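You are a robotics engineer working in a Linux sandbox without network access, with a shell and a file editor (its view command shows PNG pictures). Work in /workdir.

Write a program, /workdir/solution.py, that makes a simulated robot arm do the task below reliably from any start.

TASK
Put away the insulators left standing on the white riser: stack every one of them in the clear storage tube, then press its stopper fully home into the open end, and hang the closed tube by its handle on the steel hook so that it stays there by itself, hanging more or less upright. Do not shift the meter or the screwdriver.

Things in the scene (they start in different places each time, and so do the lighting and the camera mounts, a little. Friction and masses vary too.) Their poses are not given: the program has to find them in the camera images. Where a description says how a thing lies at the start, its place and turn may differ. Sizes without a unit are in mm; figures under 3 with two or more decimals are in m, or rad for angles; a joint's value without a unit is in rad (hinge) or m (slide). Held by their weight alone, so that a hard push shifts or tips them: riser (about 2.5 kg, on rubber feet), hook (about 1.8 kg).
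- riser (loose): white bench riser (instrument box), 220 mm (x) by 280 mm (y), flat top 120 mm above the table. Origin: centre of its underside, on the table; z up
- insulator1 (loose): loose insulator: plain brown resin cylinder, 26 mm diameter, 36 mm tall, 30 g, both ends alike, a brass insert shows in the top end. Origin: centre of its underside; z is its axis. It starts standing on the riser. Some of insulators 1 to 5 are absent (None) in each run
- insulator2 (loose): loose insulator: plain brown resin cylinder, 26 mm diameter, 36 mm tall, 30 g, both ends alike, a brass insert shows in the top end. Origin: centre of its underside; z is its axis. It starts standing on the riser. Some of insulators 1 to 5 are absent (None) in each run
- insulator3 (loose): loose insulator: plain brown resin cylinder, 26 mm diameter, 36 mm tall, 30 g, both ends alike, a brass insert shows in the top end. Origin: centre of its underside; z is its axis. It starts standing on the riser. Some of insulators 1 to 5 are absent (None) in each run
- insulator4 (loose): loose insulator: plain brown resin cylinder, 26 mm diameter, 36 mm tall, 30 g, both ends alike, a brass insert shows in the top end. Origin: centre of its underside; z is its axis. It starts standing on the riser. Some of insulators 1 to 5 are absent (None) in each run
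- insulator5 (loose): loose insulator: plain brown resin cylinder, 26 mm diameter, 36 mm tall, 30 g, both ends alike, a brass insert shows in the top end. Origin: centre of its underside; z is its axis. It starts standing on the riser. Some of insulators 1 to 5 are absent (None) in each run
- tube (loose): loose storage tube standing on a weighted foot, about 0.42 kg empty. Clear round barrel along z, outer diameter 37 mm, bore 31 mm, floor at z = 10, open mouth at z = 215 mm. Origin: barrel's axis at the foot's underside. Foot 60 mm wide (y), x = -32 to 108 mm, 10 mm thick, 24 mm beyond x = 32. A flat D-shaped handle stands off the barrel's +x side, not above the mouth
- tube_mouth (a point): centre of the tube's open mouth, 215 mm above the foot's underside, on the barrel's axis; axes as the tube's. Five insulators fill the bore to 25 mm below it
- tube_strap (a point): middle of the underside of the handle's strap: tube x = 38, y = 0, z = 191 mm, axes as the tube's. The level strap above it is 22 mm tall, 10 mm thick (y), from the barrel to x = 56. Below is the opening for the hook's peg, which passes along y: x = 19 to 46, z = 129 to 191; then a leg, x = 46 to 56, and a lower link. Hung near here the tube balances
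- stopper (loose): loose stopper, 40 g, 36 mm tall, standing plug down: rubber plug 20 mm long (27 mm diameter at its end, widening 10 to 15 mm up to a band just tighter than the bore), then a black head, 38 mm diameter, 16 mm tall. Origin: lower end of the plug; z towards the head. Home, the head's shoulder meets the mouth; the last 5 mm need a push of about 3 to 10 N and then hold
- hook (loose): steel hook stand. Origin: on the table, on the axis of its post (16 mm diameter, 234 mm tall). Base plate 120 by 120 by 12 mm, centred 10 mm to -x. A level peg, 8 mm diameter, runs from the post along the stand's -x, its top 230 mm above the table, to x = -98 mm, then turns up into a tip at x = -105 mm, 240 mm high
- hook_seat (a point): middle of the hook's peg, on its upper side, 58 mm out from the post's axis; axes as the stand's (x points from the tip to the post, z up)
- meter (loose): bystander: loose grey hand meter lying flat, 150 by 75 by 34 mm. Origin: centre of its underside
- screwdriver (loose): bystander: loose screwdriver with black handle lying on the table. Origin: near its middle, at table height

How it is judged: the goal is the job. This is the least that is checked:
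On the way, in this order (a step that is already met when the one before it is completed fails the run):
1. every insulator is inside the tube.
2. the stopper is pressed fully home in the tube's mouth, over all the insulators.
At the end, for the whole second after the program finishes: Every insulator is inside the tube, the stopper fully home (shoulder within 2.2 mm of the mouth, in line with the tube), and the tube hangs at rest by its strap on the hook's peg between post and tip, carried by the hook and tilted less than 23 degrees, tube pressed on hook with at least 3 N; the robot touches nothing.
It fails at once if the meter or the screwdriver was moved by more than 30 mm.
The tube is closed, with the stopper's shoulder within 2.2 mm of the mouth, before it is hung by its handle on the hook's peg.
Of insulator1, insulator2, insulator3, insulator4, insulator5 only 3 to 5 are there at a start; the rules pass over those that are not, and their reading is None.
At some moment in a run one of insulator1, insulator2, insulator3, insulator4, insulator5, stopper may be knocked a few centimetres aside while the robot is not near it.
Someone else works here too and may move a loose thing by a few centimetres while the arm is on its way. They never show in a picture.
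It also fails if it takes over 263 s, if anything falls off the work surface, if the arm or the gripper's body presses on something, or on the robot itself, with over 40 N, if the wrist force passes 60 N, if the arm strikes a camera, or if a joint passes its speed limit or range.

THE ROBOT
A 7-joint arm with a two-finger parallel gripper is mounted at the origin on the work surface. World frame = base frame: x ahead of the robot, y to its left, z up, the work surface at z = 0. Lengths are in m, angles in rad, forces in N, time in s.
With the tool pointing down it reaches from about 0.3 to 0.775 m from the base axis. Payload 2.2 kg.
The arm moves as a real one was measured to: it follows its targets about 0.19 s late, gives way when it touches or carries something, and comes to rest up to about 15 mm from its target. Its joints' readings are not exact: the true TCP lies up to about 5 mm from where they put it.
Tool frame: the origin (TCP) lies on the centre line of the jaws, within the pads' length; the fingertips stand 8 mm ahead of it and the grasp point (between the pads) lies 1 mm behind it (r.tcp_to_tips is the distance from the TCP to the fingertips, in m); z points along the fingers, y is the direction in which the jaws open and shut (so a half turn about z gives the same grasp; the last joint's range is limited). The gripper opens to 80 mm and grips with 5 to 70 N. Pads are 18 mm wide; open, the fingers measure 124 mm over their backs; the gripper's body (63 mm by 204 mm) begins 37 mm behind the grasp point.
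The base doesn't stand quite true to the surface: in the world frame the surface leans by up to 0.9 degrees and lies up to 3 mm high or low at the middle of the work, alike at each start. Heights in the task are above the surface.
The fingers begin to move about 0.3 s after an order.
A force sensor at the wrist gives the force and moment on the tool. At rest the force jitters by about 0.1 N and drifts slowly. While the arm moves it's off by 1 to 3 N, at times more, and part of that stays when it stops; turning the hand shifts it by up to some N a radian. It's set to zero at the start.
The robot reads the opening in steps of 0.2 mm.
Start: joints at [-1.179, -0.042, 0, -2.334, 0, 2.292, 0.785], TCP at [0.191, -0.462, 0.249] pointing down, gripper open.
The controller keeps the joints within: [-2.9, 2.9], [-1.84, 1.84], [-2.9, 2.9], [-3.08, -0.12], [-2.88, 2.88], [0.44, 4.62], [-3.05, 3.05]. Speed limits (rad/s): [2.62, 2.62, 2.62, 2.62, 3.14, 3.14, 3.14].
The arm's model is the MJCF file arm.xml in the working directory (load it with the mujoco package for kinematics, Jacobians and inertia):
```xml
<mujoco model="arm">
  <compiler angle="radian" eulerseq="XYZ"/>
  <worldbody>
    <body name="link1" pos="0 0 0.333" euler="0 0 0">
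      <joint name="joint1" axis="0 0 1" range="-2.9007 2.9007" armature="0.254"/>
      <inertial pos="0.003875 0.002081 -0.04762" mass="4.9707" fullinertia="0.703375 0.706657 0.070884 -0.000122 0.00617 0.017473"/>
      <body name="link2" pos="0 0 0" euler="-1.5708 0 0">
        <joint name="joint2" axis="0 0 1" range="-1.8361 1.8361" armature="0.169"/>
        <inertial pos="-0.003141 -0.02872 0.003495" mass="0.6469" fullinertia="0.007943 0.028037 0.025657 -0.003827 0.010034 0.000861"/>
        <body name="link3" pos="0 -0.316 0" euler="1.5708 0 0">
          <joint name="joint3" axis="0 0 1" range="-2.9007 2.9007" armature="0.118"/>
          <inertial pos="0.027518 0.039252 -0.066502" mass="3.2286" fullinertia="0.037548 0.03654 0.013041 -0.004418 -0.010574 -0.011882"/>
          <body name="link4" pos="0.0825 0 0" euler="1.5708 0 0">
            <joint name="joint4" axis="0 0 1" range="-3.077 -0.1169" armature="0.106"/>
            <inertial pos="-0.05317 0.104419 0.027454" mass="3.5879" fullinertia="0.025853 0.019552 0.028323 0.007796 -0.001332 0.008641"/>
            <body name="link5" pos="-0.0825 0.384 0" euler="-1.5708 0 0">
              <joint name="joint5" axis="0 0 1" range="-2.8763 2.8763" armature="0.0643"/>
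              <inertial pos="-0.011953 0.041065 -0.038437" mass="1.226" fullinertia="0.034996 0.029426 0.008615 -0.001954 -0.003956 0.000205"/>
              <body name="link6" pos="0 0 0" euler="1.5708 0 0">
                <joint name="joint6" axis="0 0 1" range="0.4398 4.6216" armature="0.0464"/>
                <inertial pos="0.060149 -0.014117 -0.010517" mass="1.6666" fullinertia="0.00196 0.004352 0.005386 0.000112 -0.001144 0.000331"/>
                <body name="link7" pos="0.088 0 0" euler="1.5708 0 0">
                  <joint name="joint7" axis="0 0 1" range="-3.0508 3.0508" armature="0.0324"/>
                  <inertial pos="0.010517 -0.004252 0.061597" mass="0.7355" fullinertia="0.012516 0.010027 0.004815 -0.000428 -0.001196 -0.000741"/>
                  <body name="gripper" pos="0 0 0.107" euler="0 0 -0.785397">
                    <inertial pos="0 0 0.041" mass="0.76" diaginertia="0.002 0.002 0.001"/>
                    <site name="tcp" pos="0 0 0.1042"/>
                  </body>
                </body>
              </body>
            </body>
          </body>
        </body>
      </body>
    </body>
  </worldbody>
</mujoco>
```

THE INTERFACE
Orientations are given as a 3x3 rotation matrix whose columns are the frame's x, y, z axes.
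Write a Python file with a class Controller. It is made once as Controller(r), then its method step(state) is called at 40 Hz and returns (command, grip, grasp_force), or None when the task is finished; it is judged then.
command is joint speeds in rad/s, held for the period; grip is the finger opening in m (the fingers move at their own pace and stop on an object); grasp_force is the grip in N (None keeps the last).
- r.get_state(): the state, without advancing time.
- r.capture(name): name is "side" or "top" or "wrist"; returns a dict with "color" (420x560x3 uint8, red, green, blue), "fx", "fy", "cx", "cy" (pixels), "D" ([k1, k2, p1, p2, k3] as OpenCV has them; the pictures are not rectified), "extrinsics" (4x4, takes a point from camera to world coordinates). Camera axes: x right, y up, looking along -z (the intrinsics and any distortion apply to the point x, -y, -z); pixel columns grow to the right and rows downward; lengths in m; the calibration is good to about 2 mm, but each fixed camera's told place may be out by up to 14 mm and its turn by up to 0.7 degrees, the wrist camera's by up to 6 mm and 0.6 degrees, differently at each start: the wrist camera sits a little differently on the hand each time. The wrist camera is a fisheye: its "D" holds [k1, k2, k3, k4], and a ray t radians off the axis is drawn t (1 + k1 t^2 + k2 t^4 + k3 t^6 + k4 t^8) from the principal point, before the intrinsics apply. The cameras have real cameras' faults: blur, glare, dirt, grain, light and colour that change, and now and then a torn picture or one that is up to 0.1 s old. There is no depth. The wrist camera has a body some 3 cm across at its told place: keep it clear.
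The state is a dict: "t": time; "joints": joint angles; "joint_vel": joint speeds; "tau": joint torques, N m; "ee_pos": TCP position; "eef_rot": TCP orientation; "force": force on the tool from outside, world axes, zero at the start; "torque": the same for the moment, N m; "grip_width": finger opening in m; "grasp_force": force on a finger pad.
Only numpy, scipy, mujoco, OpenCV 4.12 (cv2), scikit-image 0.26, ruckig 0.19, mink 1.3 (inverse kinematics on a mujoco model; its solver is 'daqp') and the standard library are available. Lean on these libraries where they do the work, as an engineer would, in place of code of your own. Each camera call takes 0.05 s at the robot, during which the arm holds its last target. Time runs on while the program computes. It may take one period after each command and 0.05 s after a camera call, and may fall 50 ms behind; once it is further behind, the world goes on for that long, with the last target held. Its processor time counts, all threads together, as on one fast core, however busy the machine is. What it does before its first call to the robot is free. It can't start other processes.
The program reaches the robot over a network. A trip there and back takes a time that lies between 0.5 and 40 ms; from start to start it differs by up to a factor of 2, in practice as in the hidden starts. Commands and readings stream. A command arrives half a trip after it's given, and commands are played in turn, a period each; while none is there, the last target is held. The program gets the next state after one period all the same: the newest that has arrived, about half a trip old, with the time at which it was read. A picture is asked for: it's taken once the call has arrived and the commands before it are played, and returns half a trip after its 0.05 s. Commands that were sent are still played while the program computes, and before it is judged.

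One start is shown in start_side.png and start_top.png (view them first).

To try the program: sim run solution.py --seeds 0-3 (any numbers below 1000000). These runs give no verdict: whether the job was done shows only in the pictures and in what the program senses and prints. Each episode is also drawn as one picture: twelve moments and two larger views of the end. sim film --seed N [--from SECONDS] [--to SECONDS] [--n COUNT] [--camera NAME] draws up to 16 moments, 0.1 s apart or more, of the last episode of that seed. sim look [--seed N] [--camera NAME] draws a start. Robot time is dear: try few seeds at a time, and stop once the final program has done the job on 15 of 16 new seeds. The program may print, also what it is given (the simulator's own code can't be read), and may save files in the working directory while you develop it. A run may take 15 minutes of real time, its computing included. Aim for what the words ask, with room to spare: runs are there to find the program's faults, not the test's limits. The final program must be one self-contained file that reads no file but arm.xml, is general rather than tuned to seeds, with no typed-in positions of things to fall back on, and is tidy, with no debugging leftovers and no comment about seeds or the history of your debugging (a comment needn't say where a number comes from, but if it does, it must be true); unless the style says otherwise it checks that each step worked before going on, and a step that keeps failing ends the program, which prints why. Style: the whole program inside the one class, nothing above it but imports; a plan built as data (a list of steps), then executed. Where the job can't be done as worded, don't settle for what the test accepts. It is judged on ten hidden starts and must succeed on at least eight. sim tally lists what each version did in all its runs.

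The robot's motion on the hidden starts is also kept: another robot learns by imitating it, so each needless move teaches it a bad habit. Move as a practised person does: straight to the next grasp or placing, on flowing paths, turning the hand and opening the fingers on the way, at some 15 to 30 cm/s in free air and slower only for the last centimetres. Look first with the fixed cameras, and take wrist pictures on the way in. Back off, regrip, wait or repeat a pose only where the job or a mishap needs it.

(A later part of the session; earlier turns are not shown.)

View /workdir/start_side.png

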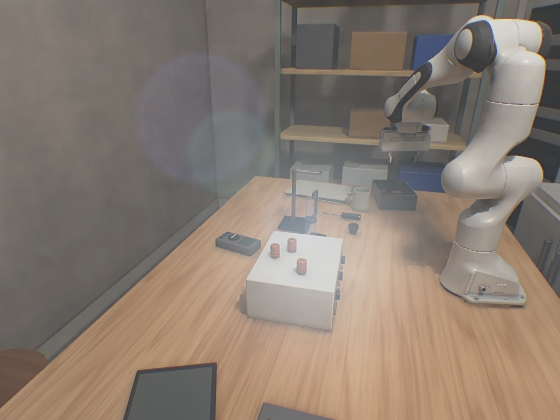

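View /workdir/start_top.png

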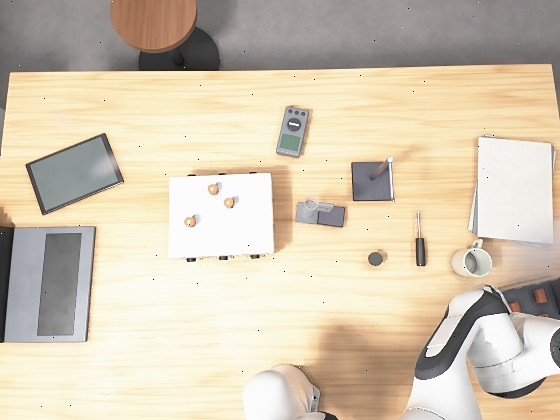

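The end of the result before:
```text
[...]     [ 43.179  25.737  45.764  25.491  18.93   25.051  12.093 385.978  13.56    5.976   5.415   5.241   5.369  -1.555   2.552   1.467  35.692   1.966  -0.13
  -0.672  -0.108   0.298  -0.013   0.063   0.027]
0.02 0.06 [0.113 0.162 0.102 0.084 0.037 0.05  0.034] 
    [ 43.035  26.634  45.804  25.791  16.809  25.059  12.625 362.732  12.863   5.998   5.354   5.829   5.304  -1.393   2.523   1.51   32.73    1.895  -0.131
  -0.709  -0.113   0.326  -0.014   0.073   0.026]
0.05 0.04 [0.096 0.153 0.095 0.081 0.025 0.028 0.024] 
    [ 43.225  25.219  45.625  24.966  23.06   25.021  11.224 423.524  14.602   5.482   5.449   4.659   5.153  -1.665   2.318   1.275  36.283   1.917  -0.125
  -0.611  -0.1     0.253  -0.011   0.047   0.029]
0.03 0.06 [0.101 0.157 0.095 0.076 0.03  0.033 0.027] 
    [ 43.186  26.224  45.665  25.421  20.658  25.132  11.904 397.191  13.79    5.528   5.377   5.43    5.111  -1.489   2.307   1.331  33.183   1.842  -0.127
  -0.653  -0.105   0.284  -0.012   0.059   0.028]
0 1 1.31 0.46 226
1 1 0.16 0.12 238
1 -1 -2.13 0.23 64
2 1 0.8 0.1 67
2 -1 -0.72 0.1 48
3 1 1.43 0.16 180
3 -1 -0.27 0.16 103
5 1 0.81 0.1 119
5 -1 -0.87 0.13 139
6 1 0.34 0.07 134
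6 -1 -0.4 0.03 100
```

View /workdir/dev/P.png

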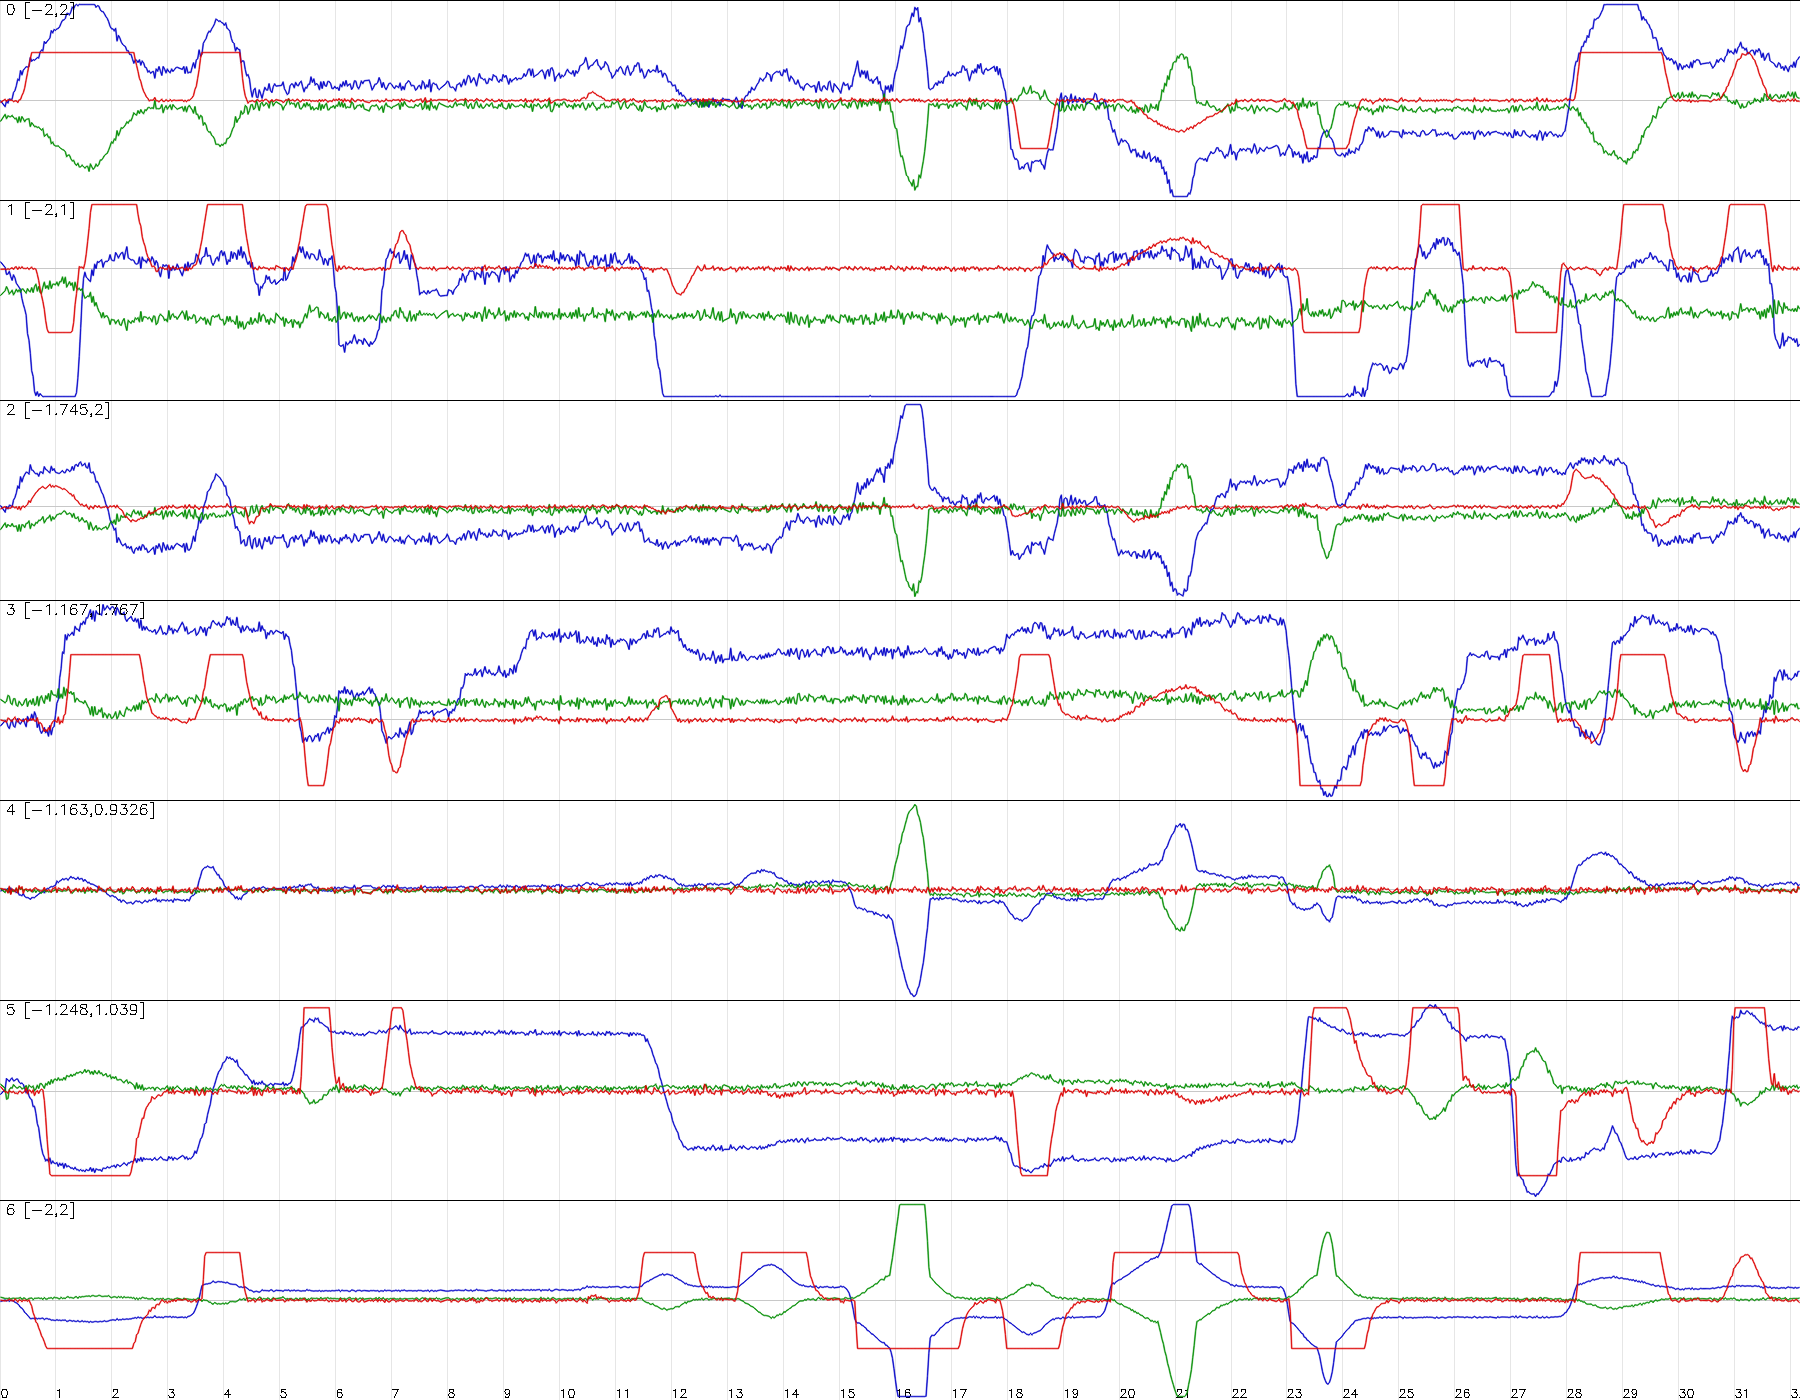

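```bash
cd /workdir/dev; cat > v.py <<'E'
from geo import *
log,fr=pickle.load(open('explore.pkl','rb'))
L=[]
for f in [fr[0],fr[7],fr[8]]+[pickle.load(open(f'probe{i}.pkl','rb'))[1]['wrist'][0] for i in (2,3,4,5,6,7,8)]:
    c=f['color'][230:300,165:365]
    L.append(cv2.resize(c,None,fx=4.6,fy=4.6,interpolation=cv2.INTER_CUBIC))
cv2.imwrite('T.png',np.vstack([np.hstack(L[k:k+2]) for k in range(0,10,2)])[...,::-1])
L=[cv2.resize(f['color'][a:a+130,b:b+130],None,fx=7,fy=7,interpolation=cv2.INTER_CUBIC) for f,a,b in ((fr[13],100,190),(fr[10],60,130))]
cv2.imwrite('S.png',np.hstack(L)[...,::-1])
E
python v.py
```

View /workdir/dev/T.png

View /workdir/dev/S.png

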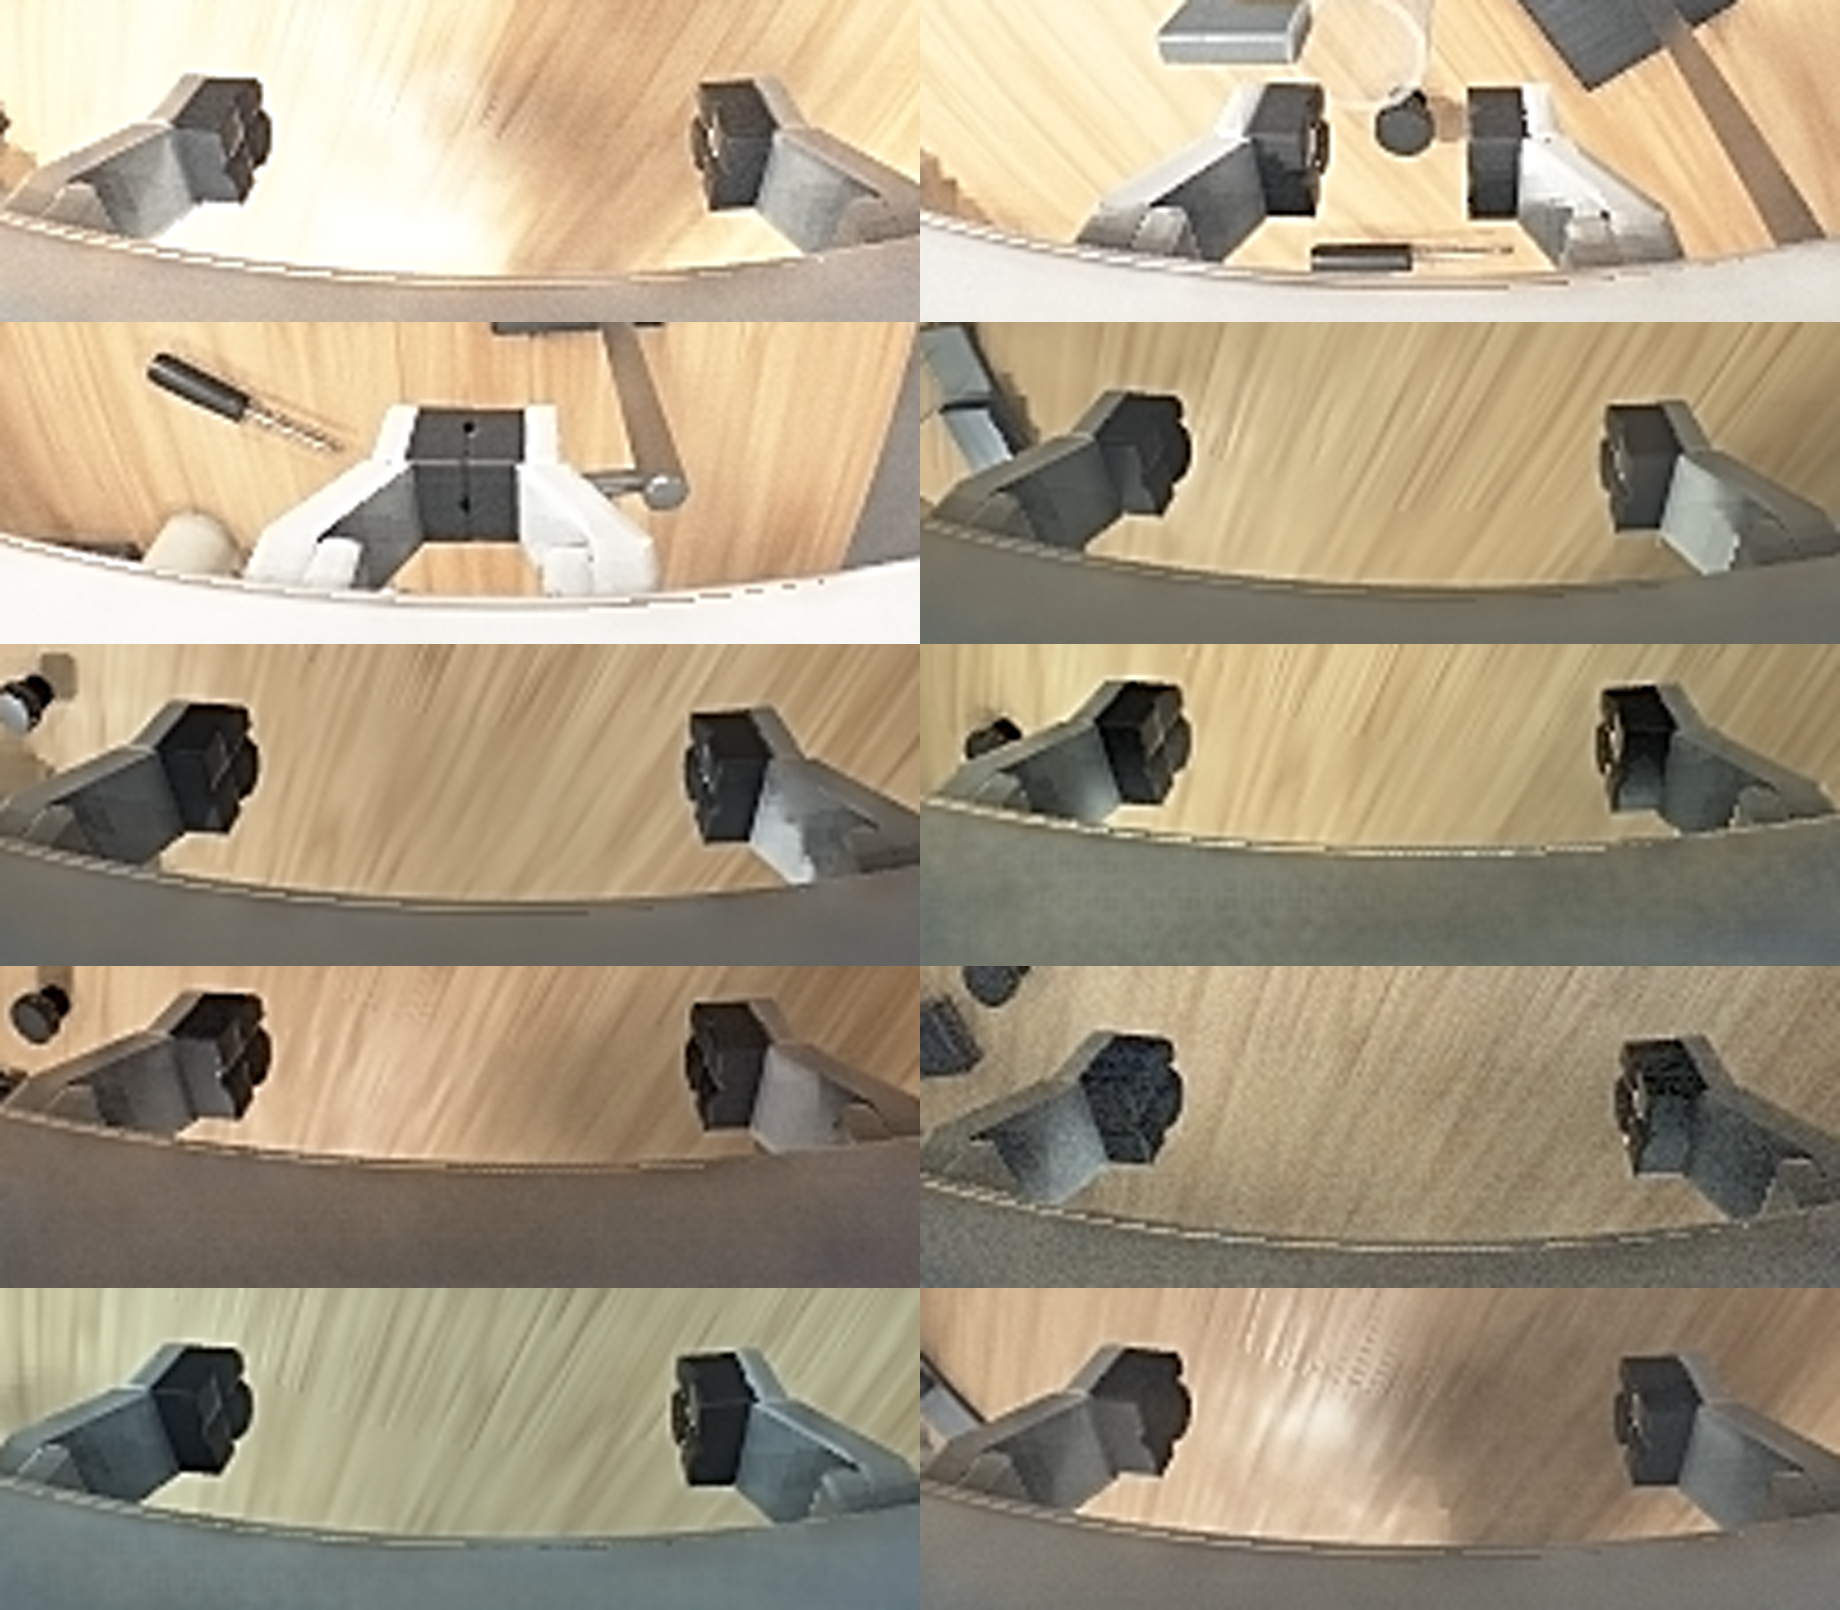

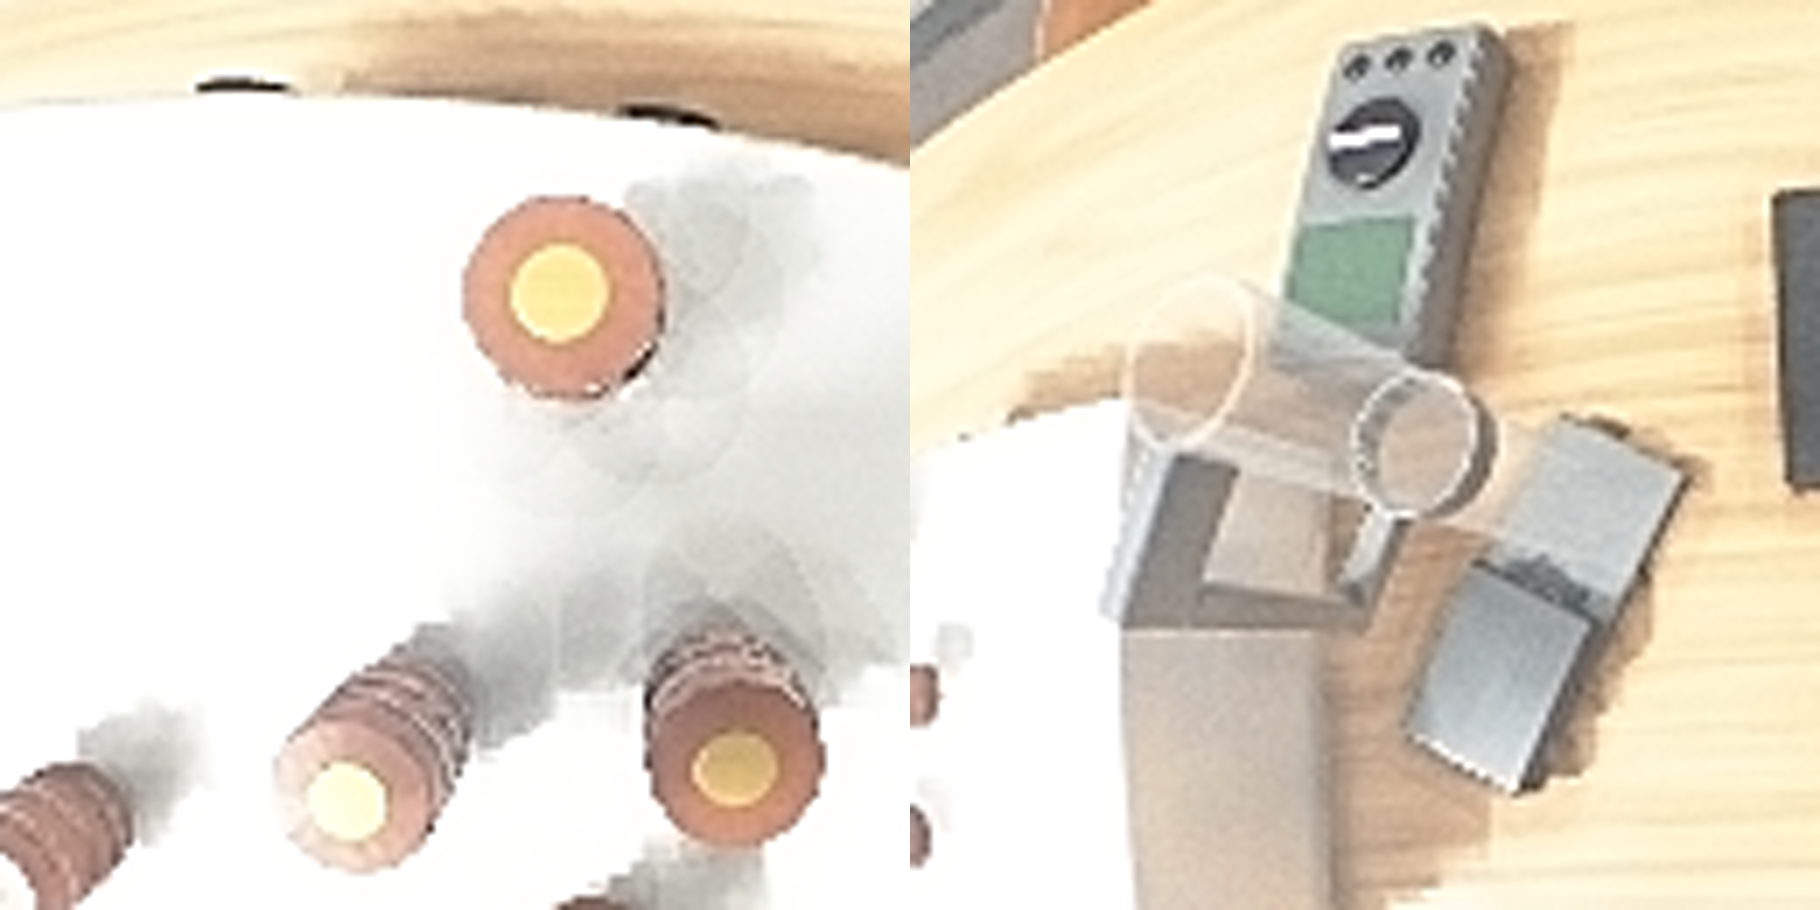

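```bash
cd /workdir/dev; cat > vis.py <<'E'
import cv2
import numpy as np
from scipy.spatial.transform import Rotation
from geo import project

def rot(v): return cv2.Rodrigues(np.asarray(v,float))[0]

class Shape:
    """parts: list of (outline Nx2, z0, z1, R, origin, solid, step)"""
    def __init__(s,parts,ring=None):
        rows=[]; s.solids=[]
        for k,(out,z0,z1,R,o,solid,step) in enumerate(parts):
            a=out; b=np.roll(out,-1,0); L=np.linalg.norm(b-a,axis=1); t=np.c_[(b-a)/L[:,None],0*L]
            n=np.c_[t[:,1],-t[:,0],0*L]; up=np.array([0,0,1.])
            edges=[]
            for i in range(len(a)):
                edges+=[(np.r_[a[i],z0],np.r_[b[i],z0],n[i],-up),(np.r_[a[i],z1],np.r_[b[i],z1],n[i],up),(np.r_[a[i],z0],np.r_[a[i],z1],n[i],n[i-1])]
            for p,q,n1,n2 in edges:
                l=np.linalg.norm(q-p); m=max(1,round(l/step))
                for u in (np.arange(m)+.5)/m:
                    rows.append(np.r_[(R@(p+u*(q-p))+o)/1e3,R@(q-p)/1e3/m,R@n1,R@n2,k])
            if solid:
                N=np.vstack([n,up,-up])@R.T; d=np.r_[(n[:,:2]*a).sum(1),z1,-z0]+N@o
                s.solids.append((N,d/1e3))
        if ring:
            r,z=ring
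            for a in np.arange(36)*np.pi/18:
                c,sn=np.cos(a),np.sin(a)
                rows.append(np.r_[r*c/1e3,r*sn/1e3,z/1e3,-sn*r*np.pi/18e3,c*r*np.pi/18e3,0,c,sn,0,0,0,0,-1])
        s.E=np.array(rows)
def box(x0,x1,y0,y1,z0,z1,step=4):
    return (np.array([[x0,y0],[x1,y0],[x1,y1],[x0,y1]],float),z0,z1,np.eye(3),np.zeros(3),True,step)
def rod(a,b,r,solid=True,step=4,n=24):
    a,b=np.array(a,float),np.array(b,float); L=np.linalg.norm(b-a)
    R=Rotation.align_vectors([(b-a)/L],[[0,0,1]])[0].as_matrix(); t=np.arange(n)*2*np.pi/n
    r=r*2/(1+np.cos(np.pi/n))
    return (r*np.c_[np.cos(t),np.sin(t)],0,L,R,a,solid,step)
def blocked(eye,P,solids):
    hit=np.zeros(len(P),bool)
    for N,d in solids:
        num=d-N@eye; den=(P-eye)@N.T; den[np.abs(den)<1e-12]=1e-12; t=num/den
        hit|=np.maximum(np.where(den<0,t,0).max(1),0)<np.minimum(np.where(den>0,t,1).min(1),1)
    return hit
def placed(shape,R,p): return [(N@R.T,d+N@R.T@p) for N,d in shape.solids]
def outline(shape,R,p,eye,others):
    e=(eye-p)@R; E=shape.E; v=e-E[:,:3]
    E=E[((v*E[:,6:9]).sum(1)*(v*E[:,9:12]).sum(1)<0)|(E[:,12]<0)]
    v=e-E[:,:3]; v/=np.linalg.norm(v,axis=1)[:,None]
    o=np.cross(v,E[:,3:6]); o/=np.linalg.norm(o,axis=1)[:,None]+1e-12
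    o*=np.sign((o*(E[:,6:9]+E[:,9:12])).sum(1))[:,None]
    ring=E[:,12:]<0
    keep=~blocked(e,E[:,:3]+np.where(ring,.002*v,.0008*o-.003*v),shape.solids)
    keep&=~blocked(eye,(E[:,:3]+.001*o+.001*v)@R.T+p,others)
    return E[keep,:3],E[keep,3:6],o[keep],E[keep,12]
TUBE=Shape([box(-32,32,-30,30,0,10,7),box(32,108,-30,30,0,24,7),box(18.5,56,-5,5,191,213),box(46,56,-5,5,119,191,5),box(19,46,-5,5,119,129,5),rod((0,0,119),(0,0,129),20,False)],ring=(17,215))
HOOK=Shape([box(-70,50,-60,60,0,12,8),rod((0,0,12),(0,0,234),8,step=10,n=16),rod((-8,0,226),(-98,0,226),4,n=12)])
STOP=Shape([rod((0,0,20),(0,0,36),19),rod((0,0,0),(0,0,10),13.5)])
INS=Shape([rod((0,0,0),(0,0,36),13)])
RISER=Shape([box(-110,110,-140,140,4,120,15)])
PAD=Shape([box(-8.75,8.75,0,8,-10,8,1.5)])
PALM=Shape([box(-34,34,-104,104,-130,-37,500)])
FING=Shape([box(-10,10,0,15,-10,9,100),box(-11,11,7,27,-40,-10,100)])
def hand_solids(R,p,w):
    S=placed(PALM,R,p)
    for sg in (1,-1): S+=placed(FING,R@np.diag([sg,sg,1]),p+R[:,1]*sg*w/2)
    return S
def profiles(img,uv,n,reach):
    k=np.arange(-reach-1.5,reach+1.6,.5); t=n[:,::-1]*[1,-1]
    acc=0
    for a in (-.8,0,.8):
        m=((uv+a*t)[:,None]+k[None,:,None]*n[:,None]).astype(np.float32)
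        acc=acc+cv2.remap(img,m,None,cv2.INTER_CUBIC,borderMode=cv2.BORDER_REPLICATE)
    return k[3:-3],acc/3
def match(img,uv,n,ring,sigma):
    k,pr=profiles(img,uv,n,np.ceil(2.5*sigma))
    g=np.linalg.norm(pr[:,4:-2]-pr[:,2:-4]+.5*(pr[:,5:-1]-pr[:,1:-5]),axis=2)/2/np.sqrt(3)
    b=pr[ring][...,2]; g[ring]=np.maximum(0,b[:,3:-3]-np.maximum(b[:,6:],b[:,:-6])*.5-(b[:,6:]+b[:,:-6])/4)*1.5
    peak=np.zeros(g.shape,bool); peak[:,1:-1]=(g[:,1:-1]>=g[:,2:])&(g[:,1:-1]>g[:,:-2])
    sc=peak*g/(g+25)*np.exp(-k**2/2/sigma**2); j=np.clip(sc.argmax(1),1,len(k)-2); i=np.arange(len(g))
    a,b,c=g[i,j-1],g[i,j],g[i,j+1]
    off=k[j]+.5*np.clip(.5*(a-c)/np.minimum(a-2*b+c,-1e-6),-.5,.5)
    return off,peak[i,j]*b*b/(b*b+100)
def geometry(f,T,P,Tn,O):
    uv=project(f,P,T); Jp=np.stack([(project(f,P+1e-4*e,T)-uv)/1e-4 for e in np.eye(3)],-1)
    t=np.einsum('nij,nj->ni',Jp,Tn); L=np.linalg.norm(t,axis=1)+1e-9; n=t[:,::-1]*[1,-1]/L[:,None]
    g=np.einsum('ni,nij->nj',n,Jp); sg=np.sign((g*O).sum(1))[:,None]
    return uv,n*sg,g*sg,L
E
cat > ba.py <<'E'
from vis import *
import pickle,sys,mujoco
np.set_printoptions(precision=2,suppress=True,linewidth=180)
log,fr=pickle.load(open('explore.pkl','rb'))
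m=mujoco.MjModel.from_xml_path('../arm.xml'); d=mujoco.MjData(m)
def fk(q):
    d.qpos[:]=q; mujoco.mj_kinematics(m,d); T=np.eye(4); T[:3,3]=d.site_xpos[0]; T[:3,:3]=d.site_xmat[0].reshape(3,3); return T
C0=np.linalg.inv(fk(fr[0]['st']['joints']))@fr[0]['extrinsics']
for f in fr: f['img']=cv2.GaussianBlur(f['color'].astype(np.float32),(0,0),.5)
JS=float(sys.argv[1])
# mount6, plane3, tube4, hook4, stop4, joints7, bias
x0=np.r_[np.zeros(9),.615,-.085,2.63,0,.69,-.222,0.03,0,.517,-.23,0,0,np.zeros(7),0]
sig=np.r_[[.004]*3,[.007]*3,.004,.012,.012,[.05,.05,.2,.001]*3,[JS]*7,.3]
def cam(x,f):
    M=C0.copy(); M[:3,3]+=x[:3]; M[:3,:3]=rot(x[3:6])@M[:3,:3]; H=fk(f['st']['joints']+x[21:28]); return H@M,H
def pose(x,i):
    a=x[9+4*i:13+4*i]
    return rot([x[8],-x[7],0])@rot([0,0,a[2]]),np.array([a[0],a[1],x[6]+x[7]*(a[0]-.55)+x[8]*a[1]+a[3]])
x=x0.copy(); shapes=[TUBE,HOOK,STOP]
for it,sg in enumerate([5,5,4,4,3,3,2,2,1.5,1.5,1,1,1,1]):
    Hs=np.diag(1/sig**2); b=Hs@(x0-x); vis=[];res={}
    for fi,f in enumerate(fr[1:]):
        T,H=cam(x,f); dr=[]
        for i,sh in enumerate(shapes):
            R,p=pose(x,i); oth=hand_solids(H[:3,:3],H[:3,3],f['st']['grip_width'])+sum([placed(shapes[j],*pose(x,j)) for j in range(3) if j!=i],[])
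            P,Tn,O,part=outline(sh,R,p,T[:3,3],oth)
            if len(P)<5: continue
            uv,n,g,L=geometry(f,T,P@R.T+p,Tn@R.T,O@R.T)
            off,w=match(f['img'],uv+n*x[28]*(part>=0)[:,None],n,part<0,sg); w=w*np.minimum(L,6)/6/(1+(off/(sg*.6))**2)/.4**2
            J=np.zeros((len(P),len(x)))
            for k in range(28):
                y=x.copy(); y[k]+=1e-5; R2,p2=pose(y,i); J[:,k]=((project(f,P@R2.T+p2,cam(y,f)[0])-uv)*n).sum(1)/1e-5
            J[:,28]=part>=0
            Hs+=J.T@(J*w[:,None]); b+=J.T@(w*off); dr.append((uv,uv+n*off[:,None],w))
            for k in set(part): res.setdefault((i,int(k)),[]).append(np.c_[off,w][part==k])
        vis.append(dr)
    x+=np.linalg.solve(Hs,b)
sd=np.sqrt(np.diag(np.linalg.inv(Hs)))
print('mount',x[:6]*1e3,sd[:6]*1e3,'\nplane',x[6:9]*1e3,sd[6:9]*1e3,'\nobj',x[9:21]*1e3,'\njoints',x[21:28]*1e3,sd[21:28]*1e3,x[28])
for k,v in sorted(res.items()):
    v=np.vstack(v); print(k,np.average(v[:,0],weights=v[:,1]).round(2),np.sqrt(np.average(v[:,0]**2,weights=v[:,1])).round(2),v[:,1].mean().round(2))
Ls=[]
for f,dr in list(zip(fr[1:],vis)):
    z=4; im=cv2.resize(f['color'],None,fx=z,fy=z,interpolation=cv2.INTER_CUBIC)
    for uv,mt,w in dr:
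        for a in uv: cv2.circle(im,tuple(((a+.5)*z-.5).round().astype(int)),1,(255,0,0),-1)
    Ls.append(im[130*z:290*z,210*z:360*z])
cv2.imwrite('T.png',np.vstack([np.hstack([Ls[i] for i in r]) for r in ((0,3,4),(5,6,7),(8,9,10))])[...,::-1])
pickle.dump((x,C0),open('ba.pkl','wb'))
E
python ba.py .003;python ba.py .00001
```

View /workdir/dev/T.png

```text
mount [  2.6   -3.98   0.44  -7.67   1.59 -14.31] [0.12 0.24 2.05 0.44 0.49 2.79] 
plane [-3.75 12.44  0.59] [2.12 1.11 0.63] 
obj [ 611.23  -88.66 2617.38   -0.12  686.2  -224.52   41.15    0.05  510.3  -232.11  -49.23   -0.17] 
joints [ 0.03  3.04  1.91 -2.72 16.46  5.2  -2.8 ] [2.99 1.59 1.31 0.96 0.45 0.73 2.76] -0.29445197945186474
(0, -1) -0.18 0.32 1.43
(0, 0) -0.17 0.48 1.22
(0, 1) -0.1 0.36 1.3
(0, 2) -0.12 0.44 1.45
(0, 3) -0.23 0.43 1.22
(0, 4) -0.11 0.45 1.31
(0, 5) 0.18 0.46 1.4
(1, 0) 0.07 0.28 2.24
(1, 1) 0.07 0.27 1.95
(1, 2) 0.03 0.43 1.62
(2, 0) 0.1 0.28 1.29
(2, 1) 0.12 0.19 0.99
mount [ 1.42 -0.05  2.69  4.75  6.55  0.12] [0.1  0.08 2.03 0.28 0.39 0.25] 
plane [-3.63 15.4  -2.88] [2.07 0.51 0.45] 
obj [ 611.31  -94.39 2613.15   -0.32  684.45 -230.34   28.81    0.33  509.13 -236.71  -59.97   -0.24] 
joints [ 0. -0. -0.  0.  0.  0.  0.] [0.01 0.01 0.01 0.01 0.01 0.01 0.01] -0.3524244745685866
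(0, -1) -0.13 0.51 1.05
(0, 0) -0.16 0.52 1.15
(0, 1) -0.02 0.43 1.18
(0, 2) -0.07 0.45 1.41
(0, 3) -0.22 0.46 1.18
(0, 4) -0.05 0.44 1.32
(0, 5) 0.23 0.49 1.34
(1, 0) 0.01 0.39 1.91
(1, 1) 0.08 0.35 1.72
(1, 2) 0.07 0.41 1.64
(2, 0) 0.09 0.39 1.09
(2, 1) 0.1 0.38 0.79
```

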